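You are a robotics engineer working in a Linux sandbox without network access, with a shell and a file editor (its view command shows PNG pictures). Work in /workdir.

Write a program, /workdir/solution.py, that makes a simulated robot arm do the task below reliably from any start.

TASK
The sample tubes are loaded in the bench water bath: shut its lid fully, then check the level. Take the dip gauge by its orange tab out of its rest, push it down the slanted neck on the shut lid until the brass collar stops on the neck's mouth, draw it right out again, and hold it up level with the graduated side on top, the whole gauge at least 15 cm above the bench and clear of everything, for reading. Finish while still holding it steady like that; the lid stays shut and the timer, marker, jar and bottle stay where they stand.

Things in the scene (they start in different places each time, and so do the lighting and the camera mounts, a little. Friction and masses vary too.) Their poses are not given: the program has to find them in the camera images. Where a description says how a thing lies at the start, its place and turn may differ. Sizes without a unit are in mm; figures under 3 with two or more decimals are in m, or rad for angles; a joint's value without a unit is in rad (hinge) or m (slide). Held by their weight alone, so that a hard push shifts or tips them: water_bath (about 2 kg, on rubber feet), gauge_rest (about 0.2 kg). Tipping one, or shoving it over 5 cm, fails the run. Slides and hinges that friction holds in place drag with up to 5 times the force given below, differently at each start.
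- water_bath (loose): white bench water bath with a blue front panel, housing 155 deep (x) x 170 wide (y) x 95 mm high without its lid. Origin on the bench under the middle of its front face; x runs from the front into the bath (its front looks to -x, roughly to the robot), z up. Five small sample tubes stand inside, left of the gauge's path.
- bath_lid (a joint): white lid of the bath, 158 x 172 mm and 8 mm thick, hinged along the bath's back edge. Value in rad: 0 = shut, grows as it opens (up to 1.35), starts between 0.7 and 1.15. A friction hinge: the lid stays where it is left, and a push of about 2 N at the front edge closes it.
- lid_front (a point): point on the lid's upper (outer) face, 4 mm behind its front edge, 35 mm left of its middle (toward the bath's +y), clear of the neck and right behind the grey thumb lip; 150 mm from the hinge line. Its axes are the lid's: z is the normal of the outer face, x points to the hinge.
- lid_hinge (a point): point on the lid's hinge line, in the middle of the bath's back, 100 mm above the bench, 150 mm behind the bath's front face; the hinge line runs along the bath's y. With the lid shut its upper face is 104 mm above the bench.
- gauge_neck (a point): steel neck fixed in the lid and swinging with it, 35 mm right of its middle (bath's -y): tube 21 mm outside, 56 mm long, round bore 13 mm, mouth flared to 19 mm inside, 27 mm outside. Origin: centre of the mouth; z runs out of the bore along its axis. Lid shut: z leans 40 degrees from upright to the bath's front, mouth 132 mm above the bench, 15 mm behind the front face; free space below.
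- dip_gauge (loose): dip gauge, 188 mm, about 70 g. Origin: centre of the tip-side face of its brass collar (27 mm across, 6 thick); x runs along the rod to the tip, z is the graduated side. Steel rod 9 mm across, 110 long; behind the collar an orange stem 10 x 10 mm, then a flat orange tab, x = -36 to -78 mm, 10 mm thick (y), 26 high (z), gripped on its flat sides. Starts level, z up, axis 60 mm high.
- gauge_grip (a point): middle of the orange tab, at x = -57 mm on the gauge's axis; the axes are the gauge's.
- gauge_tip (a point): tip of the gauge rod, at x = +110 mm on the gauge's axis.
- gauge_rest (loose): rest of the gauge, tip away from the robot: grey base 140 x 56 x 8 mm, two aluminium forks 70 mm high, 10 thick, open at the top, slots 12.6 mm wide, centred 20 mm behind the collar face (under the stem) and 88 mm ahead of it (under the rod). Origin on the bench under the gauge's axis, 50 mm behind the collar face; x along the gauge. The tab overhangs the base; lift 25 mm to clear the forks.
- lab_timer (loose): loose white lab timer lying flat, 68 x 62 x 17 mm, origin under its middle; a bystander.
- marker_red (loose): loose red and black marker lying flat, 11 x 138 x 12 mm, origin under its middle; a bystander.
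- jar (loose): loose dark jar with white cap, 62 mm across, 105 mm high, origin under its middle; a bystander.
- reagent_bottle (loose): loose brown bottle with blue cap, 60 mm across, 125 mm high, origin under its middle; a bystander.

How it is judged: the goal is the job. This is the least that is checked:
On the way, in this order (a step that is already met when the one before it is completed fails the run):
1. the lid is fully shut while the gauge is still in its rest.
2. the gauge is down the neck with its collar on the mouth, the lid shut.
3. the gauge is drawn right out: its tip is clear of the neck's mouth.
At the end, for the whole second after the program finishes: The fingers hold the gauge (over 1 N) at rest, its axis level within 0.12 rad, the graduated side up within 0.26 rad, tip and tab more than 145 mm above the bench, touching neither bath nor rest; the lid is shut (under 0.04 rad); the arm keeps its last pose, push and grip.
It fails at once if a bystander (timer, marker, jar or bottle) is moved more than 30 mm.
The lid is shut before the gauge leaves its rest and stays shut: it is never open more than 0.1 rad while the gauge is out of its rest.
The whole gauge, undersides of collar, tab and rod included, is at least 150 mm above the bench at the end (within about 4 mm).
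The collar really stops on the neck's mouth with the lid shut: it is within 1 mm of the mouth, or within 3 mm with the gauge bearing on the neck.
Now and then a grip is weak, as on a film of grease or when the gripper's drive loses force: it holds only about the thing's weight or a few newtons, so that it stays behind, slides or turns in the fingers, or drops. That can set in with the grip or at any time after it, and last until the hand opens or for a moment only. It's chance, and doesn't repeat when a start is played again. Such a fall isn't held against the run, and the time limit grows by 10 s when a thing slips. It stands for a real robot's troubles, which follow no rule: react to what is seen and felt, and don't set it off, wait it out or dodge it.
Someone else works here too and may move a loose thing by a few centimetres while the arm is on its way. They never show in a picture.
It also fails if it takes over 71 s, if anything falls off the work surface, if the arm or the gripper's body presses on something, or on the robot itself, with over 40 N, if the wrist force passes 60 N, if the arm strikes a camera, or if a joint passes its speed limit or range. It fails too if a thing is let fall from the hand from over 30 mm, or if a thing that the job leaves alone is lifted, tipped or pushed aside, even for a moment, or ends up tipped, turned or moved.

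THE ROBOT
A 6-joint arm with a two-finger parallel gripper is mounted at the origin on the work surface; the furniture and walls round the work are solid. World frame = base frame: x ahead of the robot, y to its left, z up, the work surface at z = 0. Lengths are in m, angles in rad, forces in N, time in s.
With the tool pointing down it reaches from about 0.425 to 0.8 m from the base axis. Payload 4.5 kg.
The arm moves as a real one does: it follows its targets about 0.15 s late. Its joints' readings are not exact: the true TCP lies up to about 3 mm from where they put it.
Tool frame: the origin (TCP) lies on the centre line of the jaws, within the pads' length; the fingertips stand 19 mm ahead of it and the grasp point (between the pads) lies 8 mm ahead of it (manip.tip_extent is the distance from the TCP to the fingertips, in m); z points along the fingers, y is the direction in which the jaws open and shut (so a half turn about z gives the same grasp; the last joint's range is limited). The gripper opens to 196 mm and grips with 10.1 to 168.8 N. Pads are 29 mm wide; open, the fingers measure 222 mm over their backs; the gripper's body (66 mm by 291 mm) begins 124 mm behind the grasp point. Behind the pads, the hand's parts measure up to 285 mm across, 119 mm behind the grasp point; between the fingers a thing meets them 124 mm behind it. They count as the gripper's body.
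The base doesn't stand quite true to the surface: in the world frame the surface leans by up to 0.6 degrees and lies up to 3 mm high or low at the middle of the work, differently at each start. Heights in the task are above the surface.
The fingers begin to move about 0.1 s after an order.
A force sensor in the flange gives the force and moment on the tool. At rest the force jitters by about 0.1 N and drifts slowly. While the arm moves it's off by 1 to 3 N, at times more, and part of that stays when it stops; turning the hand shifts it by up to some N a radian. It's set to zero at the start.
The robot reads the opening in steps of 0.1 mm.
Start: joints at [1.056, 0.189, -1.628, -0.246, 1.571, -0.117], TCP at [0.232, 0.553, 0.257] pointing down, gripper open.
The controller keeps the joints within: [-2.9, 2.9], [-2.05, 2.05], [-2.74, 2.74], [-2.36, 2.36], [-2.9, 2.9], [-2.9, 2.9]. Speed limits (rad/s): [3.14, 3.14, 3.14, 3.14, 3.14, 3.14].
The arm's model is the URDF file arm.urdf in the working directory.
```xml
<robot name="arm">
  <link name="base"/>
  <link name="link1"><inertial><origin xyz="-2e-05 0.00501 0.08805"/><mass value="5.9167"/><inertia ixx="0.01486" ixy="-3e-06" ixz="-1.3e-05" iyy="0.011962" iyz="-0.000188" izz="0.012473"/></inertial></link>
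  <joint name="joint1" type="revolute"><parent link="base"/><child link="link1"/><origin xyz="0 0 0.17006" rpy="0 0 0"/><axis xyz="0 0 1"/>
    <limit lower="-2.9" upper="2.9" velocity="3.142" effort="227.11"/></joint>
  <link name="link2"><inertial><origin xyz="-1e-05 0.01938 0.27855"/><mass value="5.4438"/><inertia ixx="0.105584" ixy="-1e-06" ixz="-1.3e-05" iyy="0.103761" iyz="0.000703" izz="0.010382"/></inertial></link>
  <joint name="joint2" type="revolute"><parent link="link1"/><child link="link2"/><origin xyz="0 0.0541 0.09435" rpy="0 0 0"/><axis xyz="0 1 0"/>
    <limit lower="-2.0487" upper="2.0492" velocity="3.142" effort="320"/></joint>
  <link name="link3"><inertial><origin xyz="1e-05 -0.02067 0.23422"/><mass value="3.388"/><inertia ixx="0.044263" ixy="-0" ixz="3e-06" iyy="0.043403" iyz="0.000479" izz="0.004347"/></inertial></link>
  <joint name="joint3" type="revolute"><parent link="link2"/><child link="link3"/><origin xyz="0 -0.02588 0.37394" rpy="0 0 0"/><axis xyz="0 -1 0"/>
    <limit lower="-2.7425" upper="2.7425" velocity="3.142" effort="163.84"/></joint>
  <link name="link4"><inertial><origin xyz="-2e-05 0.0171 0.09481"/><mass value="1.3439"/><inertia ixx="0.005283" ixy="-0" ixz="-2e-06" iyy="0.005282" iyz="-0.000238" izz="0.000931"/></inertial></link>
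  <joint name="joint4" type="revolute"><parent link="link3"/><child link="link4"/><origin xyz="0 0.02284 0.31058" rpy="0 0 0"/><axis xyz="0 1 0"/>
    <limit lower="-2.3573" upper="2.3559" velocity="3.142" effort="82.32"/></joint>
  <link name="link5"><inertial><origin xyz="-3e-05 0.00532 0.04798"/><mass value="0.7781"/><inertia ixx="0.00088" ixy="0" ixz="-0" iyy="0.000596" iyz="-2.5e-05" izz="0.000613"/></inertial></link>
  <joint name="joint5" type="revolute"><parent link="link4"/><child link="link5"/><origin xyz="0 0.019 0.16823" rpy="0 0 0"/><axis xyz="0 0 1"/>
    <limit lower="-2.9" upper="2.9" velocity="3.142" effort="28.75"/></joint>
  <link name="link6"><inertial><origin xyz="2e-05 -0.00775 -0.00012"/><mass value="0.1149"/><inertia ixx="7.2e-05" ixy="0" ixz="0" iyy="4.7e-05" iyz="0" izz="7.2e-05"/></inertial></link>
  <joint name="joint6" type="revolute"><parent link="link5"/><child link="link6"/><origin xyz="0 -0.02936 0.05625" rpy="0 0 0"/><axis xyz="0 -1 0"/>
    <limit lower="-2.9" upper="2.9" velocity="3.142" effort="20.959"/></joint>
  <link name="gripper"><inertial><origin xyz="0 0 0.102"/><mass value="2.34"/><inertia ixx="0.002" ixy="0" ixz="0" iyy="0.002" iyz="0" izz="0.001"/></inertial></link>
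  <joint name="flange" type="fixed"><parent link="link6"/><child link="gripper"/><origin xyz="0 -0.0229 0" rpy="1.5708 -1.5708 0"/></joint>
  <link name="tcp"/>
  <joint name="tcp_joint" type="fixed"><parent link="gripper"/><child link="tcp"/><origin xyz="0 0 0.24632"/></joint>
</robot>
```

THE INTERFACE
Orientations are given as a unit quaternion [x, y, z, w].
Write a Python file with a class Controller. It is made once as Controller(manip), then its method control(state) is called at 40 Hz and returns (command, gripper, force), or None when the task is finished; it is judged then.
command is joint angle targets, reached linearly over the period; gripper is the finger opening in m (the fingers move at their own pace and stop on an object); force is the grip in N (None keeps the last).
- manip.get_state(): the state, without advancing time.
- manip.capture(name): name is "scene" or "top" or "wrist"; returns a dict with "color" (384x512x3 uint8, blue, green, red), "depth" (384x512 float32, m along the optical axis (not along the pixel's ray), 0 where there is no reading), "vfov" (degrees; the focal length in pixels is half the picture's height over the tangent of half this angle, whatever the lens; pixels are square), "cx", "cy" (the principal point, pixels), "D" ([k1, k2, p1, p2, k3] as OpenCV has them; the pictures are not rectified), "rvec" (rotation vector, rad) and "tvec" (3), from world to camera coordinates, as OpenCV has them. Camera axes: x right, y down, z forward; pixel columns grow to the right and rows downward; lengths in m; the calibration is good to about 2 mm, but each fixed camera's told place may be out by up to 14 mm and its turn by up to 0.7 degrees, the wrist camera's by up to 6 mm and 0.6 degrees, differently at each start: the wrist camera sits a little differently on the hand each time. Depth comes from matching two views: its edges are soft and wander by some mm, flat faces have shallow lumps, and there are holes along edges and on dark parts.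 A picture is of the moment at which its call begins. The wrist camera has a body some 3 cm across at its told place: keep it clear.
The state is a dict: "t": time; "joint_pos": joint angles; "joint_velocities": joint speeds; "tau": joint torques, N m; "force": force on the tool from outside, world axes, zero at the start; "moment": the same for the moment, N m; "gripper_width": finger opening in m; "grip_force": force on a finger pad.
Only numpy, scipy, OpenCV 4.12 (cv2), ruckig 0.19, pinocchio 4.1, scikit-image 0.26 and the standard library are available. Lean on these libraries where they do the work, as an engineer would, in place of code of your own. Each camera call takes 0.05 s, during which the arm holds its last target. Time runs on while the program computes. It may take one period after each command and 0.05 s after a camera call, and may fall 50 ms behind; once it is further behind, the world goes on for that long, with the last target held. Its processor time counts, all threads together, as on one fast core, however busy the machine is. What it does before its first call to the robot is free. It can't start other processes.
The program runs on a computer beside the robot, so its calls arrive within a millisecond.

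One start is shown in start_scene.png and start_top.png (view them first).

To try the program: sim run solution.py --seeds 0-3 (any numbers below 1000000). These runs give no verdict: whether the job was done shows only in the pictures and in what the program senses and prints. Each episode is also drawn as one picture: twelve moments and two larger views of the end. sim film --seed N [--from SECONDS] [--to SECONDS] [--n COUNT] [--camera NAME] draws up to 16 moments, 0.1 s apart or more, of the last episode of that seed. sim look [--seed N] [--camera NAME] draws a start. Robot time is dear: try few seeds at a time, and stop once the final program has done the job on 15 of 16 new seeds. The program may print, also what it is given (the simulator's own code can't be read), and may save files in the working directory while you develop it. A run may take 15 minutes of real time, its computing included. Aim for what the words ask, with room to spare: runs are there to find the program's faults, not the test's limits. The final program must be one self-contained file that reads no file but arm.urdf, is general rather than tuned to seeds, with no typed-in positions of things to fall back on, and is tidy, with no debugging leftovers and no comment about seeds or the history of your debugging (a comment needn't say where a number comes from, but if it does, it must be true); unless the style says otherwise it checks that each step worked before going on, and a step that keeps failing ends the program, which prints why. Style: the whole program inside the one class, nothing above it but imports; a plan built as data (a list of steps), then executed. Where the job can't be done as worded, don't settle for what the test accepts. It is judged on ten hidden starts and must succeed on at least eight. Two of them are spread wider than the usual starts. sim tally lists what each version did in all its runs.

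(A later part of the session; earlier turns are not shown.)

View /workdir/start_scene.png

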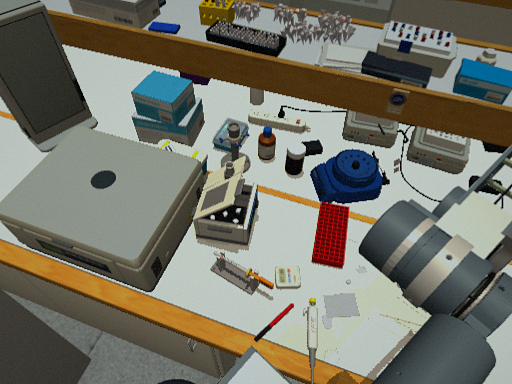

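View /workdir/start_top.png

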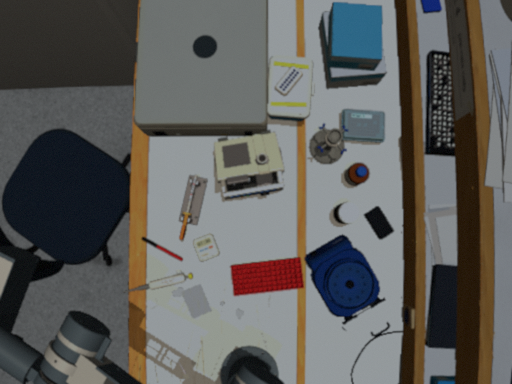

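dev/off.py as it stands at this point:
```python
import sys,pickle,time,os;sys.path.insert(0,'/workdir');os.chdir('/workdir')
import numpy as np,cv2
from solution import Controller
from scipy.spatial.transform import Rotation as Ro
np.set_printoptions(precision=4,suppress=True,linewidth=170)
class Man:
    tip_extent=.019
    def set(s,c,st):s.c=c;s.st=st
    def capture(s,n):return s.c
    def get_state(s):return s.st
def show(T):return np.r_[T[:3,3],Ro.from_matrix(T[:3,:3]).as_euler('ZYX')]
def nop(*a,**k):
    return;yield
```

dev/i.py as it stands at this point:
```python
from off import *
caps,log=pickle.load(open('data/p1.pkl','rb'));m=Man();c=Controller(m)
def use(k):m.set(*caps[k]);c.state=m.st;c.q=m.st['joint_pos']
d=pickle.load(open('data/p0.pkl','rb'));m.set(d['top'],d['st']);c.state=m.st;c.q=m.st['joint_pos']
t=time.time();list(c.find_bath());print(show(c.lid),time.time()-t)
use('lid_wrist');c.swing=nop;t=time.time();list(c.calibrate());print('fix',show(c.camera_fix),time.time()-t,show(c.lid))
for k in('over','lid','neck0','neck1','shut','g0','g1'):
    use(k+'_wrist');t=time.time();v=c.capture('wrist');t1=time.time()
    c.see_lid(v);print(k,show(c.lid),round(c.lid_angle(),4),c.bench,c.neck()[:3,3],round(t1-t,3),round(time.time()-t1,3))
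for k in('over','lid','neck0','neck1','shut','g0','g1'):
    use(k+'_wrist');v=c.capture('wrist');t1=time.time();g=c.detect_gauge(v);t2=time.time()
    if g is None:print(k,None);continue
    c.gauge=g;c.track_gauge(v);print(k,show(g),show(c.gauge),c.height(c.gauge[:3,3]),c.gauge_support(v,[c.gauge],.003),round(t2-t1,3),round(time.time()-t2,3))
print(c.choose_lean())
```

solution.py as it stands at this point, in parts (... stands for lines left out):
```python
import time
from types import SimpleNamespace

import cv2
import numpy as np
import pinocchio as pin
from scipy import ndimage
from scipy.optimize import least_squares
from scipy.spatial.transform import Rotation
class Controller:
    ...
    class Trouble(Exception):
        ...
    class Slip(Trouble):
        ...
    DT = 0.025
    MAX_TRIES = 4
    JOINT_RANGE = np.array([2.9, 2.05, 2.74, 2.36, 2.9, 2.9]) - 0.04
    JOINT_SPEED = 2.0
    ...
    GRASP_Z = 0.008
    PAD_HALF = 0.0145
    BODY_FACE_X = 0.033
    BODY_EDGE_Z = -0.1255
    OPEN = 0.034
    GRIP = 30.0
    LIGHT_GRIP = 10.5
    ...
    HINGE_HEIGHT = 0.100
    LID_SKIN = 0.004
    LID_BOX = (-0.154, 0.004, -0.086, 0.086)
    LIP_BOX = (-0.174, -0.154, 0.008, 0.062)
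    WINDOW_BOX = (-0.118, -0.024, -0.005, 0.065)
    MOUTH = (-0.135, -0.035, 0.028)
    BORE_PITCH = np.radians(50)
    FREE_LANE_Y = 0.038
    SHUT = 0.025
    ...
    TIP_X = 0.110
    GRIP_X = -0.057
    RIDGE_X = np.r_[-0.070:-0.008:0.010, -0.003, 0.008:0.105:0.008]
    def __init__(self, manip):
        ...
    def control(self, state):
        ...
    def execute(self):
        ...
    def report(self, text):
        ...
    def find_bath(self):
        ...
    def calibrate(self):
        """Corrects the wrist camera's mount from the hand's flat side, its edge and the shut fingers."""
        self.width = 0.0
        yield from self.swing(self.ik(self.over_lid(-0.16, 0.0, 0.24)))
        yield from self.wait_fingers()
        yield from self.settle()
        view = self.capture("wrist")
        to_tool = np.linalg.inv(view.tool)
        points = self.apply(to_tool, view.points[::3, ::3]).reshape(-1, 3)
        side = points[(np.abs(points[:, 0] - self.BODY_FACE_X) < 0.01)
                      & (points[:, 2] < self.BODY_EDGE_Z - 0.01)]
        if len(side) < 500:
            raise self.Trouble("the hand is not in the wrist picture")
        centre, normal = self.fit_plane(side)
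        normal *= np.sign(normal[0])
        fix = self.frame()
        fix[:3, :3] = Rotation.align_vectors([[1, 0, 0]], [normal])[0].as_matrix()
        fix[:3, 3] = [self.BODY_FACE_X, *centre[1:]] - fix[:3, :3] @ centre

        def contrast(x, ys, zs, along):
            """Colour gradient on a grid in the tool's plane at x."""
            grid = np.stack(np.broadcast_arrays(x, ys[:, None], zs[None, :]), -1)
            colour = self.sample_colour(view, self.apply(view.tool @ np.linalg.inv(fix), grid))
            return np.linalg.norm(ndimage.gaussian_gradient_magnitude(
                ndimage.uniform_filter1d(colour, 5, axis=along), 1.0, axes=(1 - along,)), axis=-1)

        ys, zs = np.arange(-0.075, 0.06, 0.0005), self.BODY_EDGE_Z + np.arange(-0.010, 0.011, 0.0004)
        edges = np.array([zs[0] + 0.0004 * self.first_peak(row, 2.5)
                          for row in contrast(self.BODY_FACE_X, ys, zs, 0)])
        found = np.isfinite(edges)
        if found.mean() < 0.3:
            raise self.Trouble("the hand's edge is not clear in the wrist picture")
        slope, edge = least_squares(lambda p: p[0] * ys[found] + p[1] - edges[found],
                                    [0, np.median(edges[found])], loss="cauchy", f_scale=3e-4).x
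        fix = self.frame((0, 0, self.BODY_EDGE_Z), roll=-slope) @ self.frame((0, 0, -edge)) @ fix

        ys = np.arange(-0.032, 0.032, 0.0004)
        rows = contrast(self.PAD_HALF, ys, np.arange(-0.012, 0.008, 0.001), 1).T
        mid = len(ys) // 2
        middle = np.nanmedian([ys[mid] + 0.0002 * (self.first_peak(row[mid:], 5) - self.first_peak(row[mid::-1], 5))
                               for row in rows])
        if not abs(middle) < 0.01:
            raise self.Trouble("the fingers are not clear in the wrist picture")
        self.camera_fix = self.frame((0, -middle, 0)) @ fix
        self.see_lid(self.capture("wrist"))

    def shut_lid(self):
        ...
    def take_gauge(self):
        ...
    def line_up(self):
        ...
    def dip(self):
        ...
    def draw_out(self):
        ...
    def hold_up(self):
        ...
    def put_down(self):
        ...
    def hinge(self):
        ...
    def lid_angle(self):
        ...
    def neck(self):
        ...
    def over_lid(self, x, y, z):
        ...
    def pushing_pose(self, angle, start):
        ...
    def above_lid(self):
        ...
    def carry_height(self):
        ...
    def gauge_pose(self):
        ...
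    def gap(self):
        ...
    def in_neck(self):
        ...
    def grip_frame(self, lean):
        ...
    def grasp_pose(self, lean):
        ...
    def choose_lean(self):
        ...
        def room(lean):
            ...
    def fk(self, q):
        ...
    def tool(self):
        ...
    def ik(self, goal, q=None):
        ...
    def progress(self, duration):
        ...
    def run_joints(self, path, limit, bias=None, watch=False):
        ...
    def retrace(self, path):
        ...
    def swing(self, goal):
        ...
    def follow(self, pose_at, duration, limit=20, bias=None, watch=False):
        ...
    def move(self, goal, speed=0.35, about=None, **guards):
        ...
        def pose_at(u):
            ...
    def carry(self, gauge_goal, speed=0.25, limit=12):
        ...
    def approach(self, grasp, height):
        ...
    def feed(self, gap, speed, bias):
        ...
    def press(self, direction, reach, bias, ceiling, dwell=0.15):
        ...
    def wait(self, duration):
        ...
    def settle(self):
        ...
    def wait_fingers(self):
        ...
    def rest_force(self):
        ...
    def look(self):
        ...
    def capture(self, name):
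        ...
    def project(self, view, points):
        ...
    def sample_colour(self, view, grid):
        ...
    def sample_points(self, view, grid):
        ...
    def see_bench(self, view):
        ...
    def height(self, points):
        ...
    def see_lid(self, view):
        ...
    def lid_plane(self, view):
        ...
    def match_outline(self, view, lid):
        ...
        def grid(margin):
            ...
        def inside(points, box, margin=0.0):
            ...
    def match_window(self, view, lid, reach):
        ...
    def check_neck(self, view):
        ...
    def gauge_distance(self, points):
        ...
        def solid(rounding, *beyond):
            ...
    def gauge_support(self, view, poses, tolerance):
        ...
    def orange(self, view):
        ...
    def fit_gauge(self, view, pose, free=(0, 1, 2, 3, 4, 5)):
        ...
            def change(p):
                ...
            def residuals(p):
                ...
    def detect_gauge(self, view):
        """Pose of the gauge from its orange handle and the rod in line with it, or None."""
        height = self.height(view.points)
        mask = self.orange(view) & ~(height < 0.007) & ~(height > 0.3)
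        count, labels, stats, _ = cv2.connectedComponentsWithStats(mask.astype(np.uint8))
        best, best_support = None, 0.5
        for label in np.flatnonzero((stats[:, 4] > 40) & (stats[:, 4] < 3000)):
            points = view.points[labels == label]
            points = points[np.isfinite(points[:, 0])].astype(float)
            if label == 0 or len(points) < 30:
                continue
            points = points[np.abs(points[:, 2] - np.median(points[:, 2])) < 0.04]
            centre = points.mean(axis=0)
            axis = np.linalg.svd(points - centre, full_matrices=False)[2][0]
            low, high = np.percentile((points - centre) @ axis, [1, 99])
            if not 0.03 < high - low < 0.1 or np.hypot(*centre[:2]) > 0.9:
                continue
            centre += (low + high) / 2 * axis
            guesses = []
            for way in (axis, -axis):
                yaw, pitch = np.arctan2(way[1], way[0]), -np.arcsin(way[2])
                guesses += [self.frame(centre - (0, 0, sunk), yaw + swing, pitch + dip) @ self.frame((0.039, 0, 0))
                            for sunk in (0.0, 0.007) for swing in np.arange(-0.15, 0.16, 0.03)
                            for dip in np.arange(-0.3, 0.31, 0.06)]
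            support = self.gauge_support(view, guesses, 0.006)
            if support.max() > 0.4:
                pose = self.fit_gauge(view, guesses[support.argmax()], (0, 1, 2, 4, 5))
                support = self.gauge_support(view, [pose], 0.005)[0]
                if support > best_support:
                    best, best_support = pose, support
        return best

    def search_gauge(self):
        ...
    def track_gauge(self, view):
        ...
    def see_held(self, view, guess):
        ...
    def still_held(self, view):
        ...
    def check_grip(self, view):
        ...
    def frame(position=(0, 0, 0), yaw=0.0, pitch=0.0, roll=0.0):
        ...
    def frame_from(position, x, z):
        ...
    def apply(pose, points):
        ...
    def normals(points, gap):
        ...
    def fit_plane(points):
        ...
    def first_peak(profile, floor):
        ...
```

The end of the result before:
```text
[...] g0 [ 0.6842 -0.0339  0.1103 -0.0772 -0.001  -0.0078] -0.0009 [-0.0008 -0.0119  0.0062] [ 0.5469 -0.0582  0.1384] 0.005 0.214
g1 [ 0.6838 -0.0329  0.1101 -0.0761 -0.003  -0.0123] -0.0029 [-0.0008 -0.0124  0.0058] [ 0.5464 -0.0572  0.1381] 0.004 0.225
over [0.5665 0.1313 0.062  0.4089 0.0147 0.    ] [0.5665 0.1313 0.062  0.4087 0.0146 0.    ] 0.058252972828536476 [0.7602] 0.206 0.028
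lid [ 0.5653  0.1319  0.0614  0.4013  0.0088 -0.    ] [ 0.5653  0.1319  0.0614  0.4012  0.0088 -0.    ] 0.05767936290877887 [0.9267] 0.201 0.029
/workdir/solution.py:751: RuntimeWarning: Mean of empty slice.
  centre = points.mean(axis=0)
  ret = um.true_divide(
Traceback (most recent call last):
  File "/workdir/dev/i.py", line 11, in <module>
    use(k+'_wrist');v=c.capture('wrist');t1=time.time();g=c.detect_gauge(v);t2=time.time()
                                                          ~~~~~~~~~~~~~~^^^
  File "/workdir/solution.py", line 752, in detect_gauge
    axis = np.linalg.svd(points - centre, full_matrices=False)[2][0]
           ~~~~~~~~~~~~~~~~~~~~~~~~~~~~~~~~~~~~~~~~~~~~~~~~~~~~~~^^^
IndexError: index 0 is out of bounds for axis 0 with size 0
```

```bash
cd /workdir; python3 - <<'E'
s=open('solution.py').read()
a=s.index("        ys, zs = np.arange(-0.075");b=s.index("        ys = np.arange(-0.032")
s=s[:a]+'''        zs = self.BODY_EDGE_Z + np.arange(-0.010, 0.011, 0.0004)
        rows = contrast(self.BODY_FACE_X, np.arange(-0.025, 0.025, 0.0005), zs, 0)
        edge = np.nanmedian([zs[0] + 0.0004 * self.first_peak(row, 2.5) for row in rows])
        if not np.isfinite(edge):
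            raise self.Trouble("the hand's edge is not clear in the wrist picture")
        fix = self.frame((0, 0, self.BODY_EDGE_Z - edge)) @ fix

'''+s[b:]
s=s.replace('''            points = points[np.isfinite(points[:, 0])].astype(float)
            if label == 0 or len(points) < 30:
                continue
            points = points[np.abs(points[:, 2] - np.median(points[:, 2])) < 0.04]
''','''            points = points[np.isfinite(points[:, 0])].astype(float)
            if len(points):
                points = points[np.abs(points[:, 2] - np.median(points[:, 2])) < 0.04]
            if len(points) < 30:
                continue
''')
open('solution.py','w').write(s)
E
OMP_NUM_THREADS=1 python3 dev/i.py
cat > dev/j.py <<'E'
from off import *
caps,log=pickle.load(open('data/p1.pkl','rb'))
im=caps['lid_wrist'][0]['color']
for u in(30,130,200,230,262,300,340,420,500):print(u,im[234:252,u-5:u+5].mean((1,2)).round())
E
python3 dev/j.py
```

```text
[ 0.6719 -0.0168  0.1024 -0.1005  0.9311 -0.    ] 0.07763051986694336
fix [ 0.0022  0.0042 -0.0005  0.0037  0.0018  0.    ] 0.37186670303344727 [ 0.6882 -0.0328  0.105  -0.0701  0.9302  0.0141]
over [ 0.6883 -0.0327  0.1055 -0.0647  0.9258  0.0167] 0.9207 [-0.0049  0.0046  0.0074] [ 0.6269 -0.0643  0.2299] 0.002 0.143
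lid [ 0.6882 -0.0328  0.105  -0.0684  0.9302  0.0155] 0.9249 [-0.005   0.0047  0.007 ] [ 0.6272 -0.0641  0.2296] 0.002 0.145
neck0 [ 0.6851 -0.0339  0.1077 -0.08    0.0038  0.0079] -0.0012 [-0.0047  0.0044  0.0067] [ 0.5478 -0.0583  0.1359] 0.003 0.157
neck1 [ 0.6845 -0.0329  0.1076 -0.0721  0.0055  0.01  ] 0.0006 [-0.0045  0.0059  0.0066] [ 0.5475 -0.0584  0.136 ] 0.003 0.164
shut [ 0.6849 -0.0332  0.1064 -0.0788  0.0059  0.0079] 0.0002 [-0.0054  0.0048  0.0061] [ 0.5477 -0.0577  0.1349] 0.003 0.152
g0 [ 0.6836 -0.0323  0.1064 -0.0771  0.0061  0.0088] -0.0009 [-0.0066  0.0052  0.0068] [ 0.5464 -0.057   0.1349] 0.003 0.157
g1 [ 0.6837 -0.0327  0.1062 -0.0768  0.0041  0.0043] -0.0029 [-0.0067  0.0046  0.0065] [ 0.5465 -0.0573  0.1346] 0.003 0.157
over [ 0.567   0.1362  0.0647  0.4099  0.0058 -0.    ] [ 0.567   0.1362  0.0647  0.4097  0.0058 -0.    ] 0.06138984992503891 [0.759] 0.173 0.016
lid [0.5656 0.1358 0.064  0.4022 0.0002 0.0001] [0.5656 0.1358 0.064  0.4021 0.0002 0.0001] 0.06070134710712299 [0.9178] 0.131 0.018
neck0 [ 0.7123  0.3419 -0.0047  1.3376  0.5394 -0.    ] [ 0.7123  0.3419 -0.0047  1.3376  0.5394 -0.    ] -0.007993271129669731 [0.738] 0.17 0.007
neck1 [ 0.573   0.14    0.0718  0.4124  0.0896 -0.0018] [ 0.573   0.14    0.0719  0.4123  0.0895 -0.0018] 0.06860144940652387 [0.7042] 0.088 0.019
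shut [ 0.5648  0.1358  0.0635  0.4037 -0.0007 -0.0002] [ 0.5648  0.1358  0.0635  0.4033 -0.0007 -0.0002] 0.06019025549760195 [0.9131] 0.087 0.033
g0 [ 0.5637  0.1362  0.0633  0.4088 -0.0011 -0.    ] [ 0.5637  0.1362  0.0633  0.4089 -0.0011 -0.    ] 0.06002020744114681 [0.93] 0.062 0.025
g1 [ 0.5643  0.1354  0.063   0.4157 -0.0001  0.    ] [ 0.5643  0.1354  0.063   0.4158 -0.0001  0.    ] 0.059673459274267336 [0.9411] 0.051 0.024
0.17453292519943295
30 [52. 52. 52. 53. 53. 53. 54. 54. 52. 58. 60. 60. 59. 60. 60. 61. 62. 60.]
130 [230. 230. 230. 230. 230. 230. 230. 229. 226. 176.  86.  59.  57.  56.  54.  56.  58.  60.]
200 [143. 139.  95.  48.  33.  34.  33.  34.  38.  60.  60.  60.  60.  60.  60.  60.  59.  60.]
230 [193. 219. 136.  59.  38.  36.  34.  36.  45.  64.  62.  61.  60.  60.  62.  61.  61.  60.]
262 [39. 41. 40. 39. 38. 40. 37. 37. 39. 49. 61. 63. 60. 60. 59. 59. 59. 61.]
300 [227. 221. 118.  61.  55.  54.  55.  55.  65.  71.  70.  69.  69.  67.  65.  65.  63.  67.]
340 [161. 150.  87.  72.  71.  70.  71.  71.  78.  82.  80.  79.  77.  75.  74.  74.  77.  80.]
420 [227. 227. 227. 227. 227. 227. 226. 210. 112.  85.  84.  83.  81.  81.  81.  81.  81.  80.]
500 [227. 227. 226. 227. 224. 193. 124.  88.  82.  82.  79.  78.  78.  83.  81.  79.  78.  79.]
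```

```bash
cd /workdir; python3 - <<'E'
s=open('solution.py').read()
s=s.replace("mask = self.orange(view) & ~(height < 0.007) & ~(height > 0.3)","mask = self.orange(view) & (height > 0.008) & (height < 0.3)")
s=s.replace("if support > best_support:","if support > best_support and self.height(pose[:3, 3]) > 0.008:")
s=s.replace("import time\n","")
open('solution.py','w').write(s)
E
cat > dev/tail.py <<'E'

import pickle,os,time,traceback
Base=Controller
def _s(T):return np.round(np.r_[T[:3,3]*1000,np.degrees(Rotation.from_matrix(T[:3,:3]).as_euler('ZYX'))],1).tolist()
class Controller(Base):
    def __init__(s,m):
        s.log=[];s.caps=[];s.tag=str(time.time_ns()%10**7)
        class W:
            tip_extent=m.tip_extent
            def get_state(w):return m.get_state()
            def capture(w,n):
                st=m.get_state();c=m.capture(n);s.caps.append((n,c,st,dict(lid=s.lid,held=s.held,gauge=s.gauge,fix=s.camera_fix,bench=s.bench)));return c
        super().__init__(W());s.ev=[]
    def report(s,t):s.ev.append((s.state['t'],t));super().report(t)
    def control(s,st):
        try:r=super().control(st)
        except Exception:print(traceback.format_exc());r=None
        s.log.append((st,s.q.copy(),s.width))
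        if r is None or st['t']>69.5 and not hasattr(s,'sv'):
            s.sv=1;print('tag',s.tag,'fix',None if s.camera_fix is None else _s(s.camera_fix));pickle.dump((s.caps,s.log,s.ev),open(f'data/r{s.tag}.pkl','wb'))
        return r if r is None else s.inject(r)
    def inject(s,r):return r
    def see_lid(s,v):
        super().see_lid(v);print('   lid',round(s.state['t'],1),_s(s.neck()),round(s.lid_angle(),3))
    def track_gauge(s,v):
        super().track_gauge(v);print('   gauge',round(s.state['t'],1),_s(s.gauge),round(1000*s.height(s.gauge[:3,3]),1))
    def see_held(s,v,g):
        r=super().see_held(v,g)
        if r is None or s.held is None or np.abs(r-s.held)[:3,3].max()>.0012 or abs(r-s.held).max()>.012:print('   held',round(s.state['t'],1),None if r is None else _s(r),round(s.state['gripper_width'],4),round(s.state['grip_force'],1))
        return r
    def press(s,d,*a,**k):
        p=s.tool()[:3,3];n=len(s.log);r=yield from super().press(d,*a,**k)
        f=np.array([l[0]['force']-a[1] for l in s.log[n:]])
        print('   press',r,'travel',round(1000*(s.tool()[:3,3]-p)@d,1),'peak',np.linalg.norm(f,axis=1).max().round(1),'end',f[-1].round(1));return r
    def feed(s,g,v,b):
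        p=s.tool()[:3,3];n=len(s.log);yield from super().feed(g,v,b)
        f=np.array([l[0]['force']-b for l in s.log[n:]]).reshape(-1,3)@s.neck()[:3,:3]
        if len(f):print('   feed',round(g,3),'moved',np.round(1000*(s.tool()[:3,3]-p)@s.neck()[:3,:3],1),'f',f.min(0).round(1),f.max(0).round(1))
E
cat > dev/run.sh <<'E'
#!/bin/bash
cd /workdir; cat solution.py dev/tail.py $2 > dev/dbg.py; sim run dev/dbg.py --seeds $1
E
chmod +x dev/run.sh; dev/run.sh 1-2
```

```text
seed 1: ran (28.38 s, 0.51 s of it while the program computed)
  peaks (forces smoothed over 0.04 s; joint_speed as a share of its limit): {'wrist_N': 18.55, 'joint_speed': 0.49}
  printed:
    [  0.0 s] find the bath
    [  0.0 s] calibrate the wrist camera
       lid 2.5 [626.7, -63.8, 229.7, 174.0, 77.1, 178.6] 0.918
    [  2.5 s] shut the lid
       lid 3.6 [627.1, -63.4, 229.3, 173.1, 76.9, 177.8] 0.92
       press True travel 6.3 peak 19.0 end [-12.4   2.4  13.8]
       lid 11.0 [547.9, -58.0, 136.0, -3.9, 50.2, 0.7] -0.001
    [ 11.0 s] take the gauge
       gauge 12.6 [564.9, 136.4, 63.4, 22.7, 0.1, 0.0] 58.7
       gauge 13.4 [565.6, 135.4, 63.1, 24.3, 0.2, 0.0] 58.4
       gauge 14.2 [565.1, 135.5, 62.8, 24.0, 0.2, 0.0] 58.1
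       gauge 15.1 [564.8, 134.8, 62.6, 23.8, 0.1, 0.0] 57.9
       held 15.7 [55.8, -0.0, 18.2, 0.0, -9.9, 180.0] 0.0099 30.0
    [ 17.9 s] line up with the neck
       lid 19.6 [547.4, -57.4, 135.8, -4.0, 50.4, 0.7] 0.001
       lid 21.5 [548.3, -59.0, 135.8, -4.5, 49.8, 0.3] -0.009
    [ 22.8 s] push the gauge down
       feed 0.114 moved [14.  0. -0.] f [-1.  -0.7 -0.7] [0.3 0.2 0.4]
       feed 0.099 moved [15.  0. -0.] f [-0.8 -1.2 -0.9] [0.8 0.1 0.3]
       feed 0.08 moved [19.  0. -0.] f [-0.6 -1.3 -1.4] [0.7 0.3 0.4]
       held 26.4 [58.6, 0.0, 17.2, 0.0, -7.6, 180.0] 0.0099 30.0
    [ 26.4 s] push the gauge down: the gauge has slipped in the fingers
    [ 26.6 s] put the gauge down for a new grip: todo
    [ 26.8 s] put the gauge down for a new grip: todo
    [ 26.9 s] put the gauge down for a new grip: todo
    [ 27.1 s] put the gauge down for a new grip: todo
    [ 27.1 s] giving up: 'put the gauge down for a new grip' failed 4 times
    tag 8895480 fix [2.1, 4.2, -0.3, 0.2, 0.1, 0.0]
seed 2: ran (30.87 s, 0.28 s of it while the program computed)
  peaks (forces smoothed over 0.04 s; joint_speed as a share of its limit): {'wrist_N': 22.79, 'joint_speed': 0.37}; upsets: ['water_bath was moved 19 mm at 5.2 s']
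  printed:
    [  0.0 s] find the bath
    [  0.0 s] calibrate the wrist camera
       lid 2.0 [611.3, 178.5, 219.9, 172.6, 85.4, 169.4] 0.782
    [  2.0 s] shut the lid
       lid 3.0 [610.0, 178.9, 220.5, 173.4, 85.5, 170.3] 0.779
       press True travel 5.9 peak 22.8 end [-15.5  -3.9  16.2]
       lid 9.9 [544.7, 194.4, 134.9, 3.8, 49.7, 0.8] -0.001
    [  9.9 s] take the gauge
       gauge 11.8 [607.0, -50.2, 61.0, -12.0, -0.3, 0.0] 60.3
       gauge 12.7 [607.0, -50.1, 61.0, -11.7, -0.3, 0.0] 60.3
       gauge 13.4 [607.0, -49.6, 61.0, -11.5, -0.1, 0.0] 60.3
       gauge 14.3 [606.8, -49.3, 61.0, -11.6, -0.3, 0.0] 60.3
       held 14.9 None 0.0099 29.9
    [ 15.9 s] take the gauge: the fingers missed the tab
    [ 15.9 s] take the gauge
       gauge 16.9 [605.9, -55.8, 61.0, -11.0, -0.3, 0.0] 60.3
       gauge 17.6 [606.3, -55.8, 61.1, -11.1, -0.3, 0.0] 60.4
       gauge 18.6 [606.2, -55.4, 61.0, -11.1, -0.3, 0.0] 60.3
       held 19.1 None 0.0099 29.9
    [ 20.1 s] take the gauge: the fingers missed the tab
    [ 20.1 s] take the gauge
       gauge 21.1 [605.6, -62.1, 61.0, -10.5, -0.2, -0.0] 60.4
       gauge 21.8 [605.4, -61.0, 60.9, -11.8, -0.3, 0.0] 60.3
       gauge 22.8 [605.1, -61.7, 61.0, -10.5, -0.3, -0.0] 60.3
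       gauge 23.3 [605.4, -61.1, 60.9, -11.4, -0.3, 0.0] 60.3
       gauge 23.8 [605.2, -61.7, 60.9, -10.7, -0.3, -0.0] 60.3
       held 24.4 None 0.0099 29.9
    [ 25.4 s] take the gauge: the fingers missed the tab
    [ 25.4 s] take the gauge
       gauge 26.3 [604.2, -67.5, 60.9, -11.3, -0.3, 0.0] 60.4
       gauge 27.1 [604.2, -67.0, 60.9, -11.3, -0.3, 0.0] 60.3
       gauge 28.0 [604.4, -67.1, 60.9, -10.8, -0.2, 0.0] 60.4
       held 28.6 None 0.0099 28.7
    [ 29.6 s] take the gauge: the fingers missed the tab
    [ 29.6 s] giving up: 'take the gauge' failed 4 times
    tag 1451483 fix [4.4, 4.0, -2.6, -0.2, -0.0, 0.0]
seed 1 drawn, picture: /workdir/pics/film_4_1.png
seed 2 drawn, picture: /workdir/pics/film_4_2.png
2 run
```

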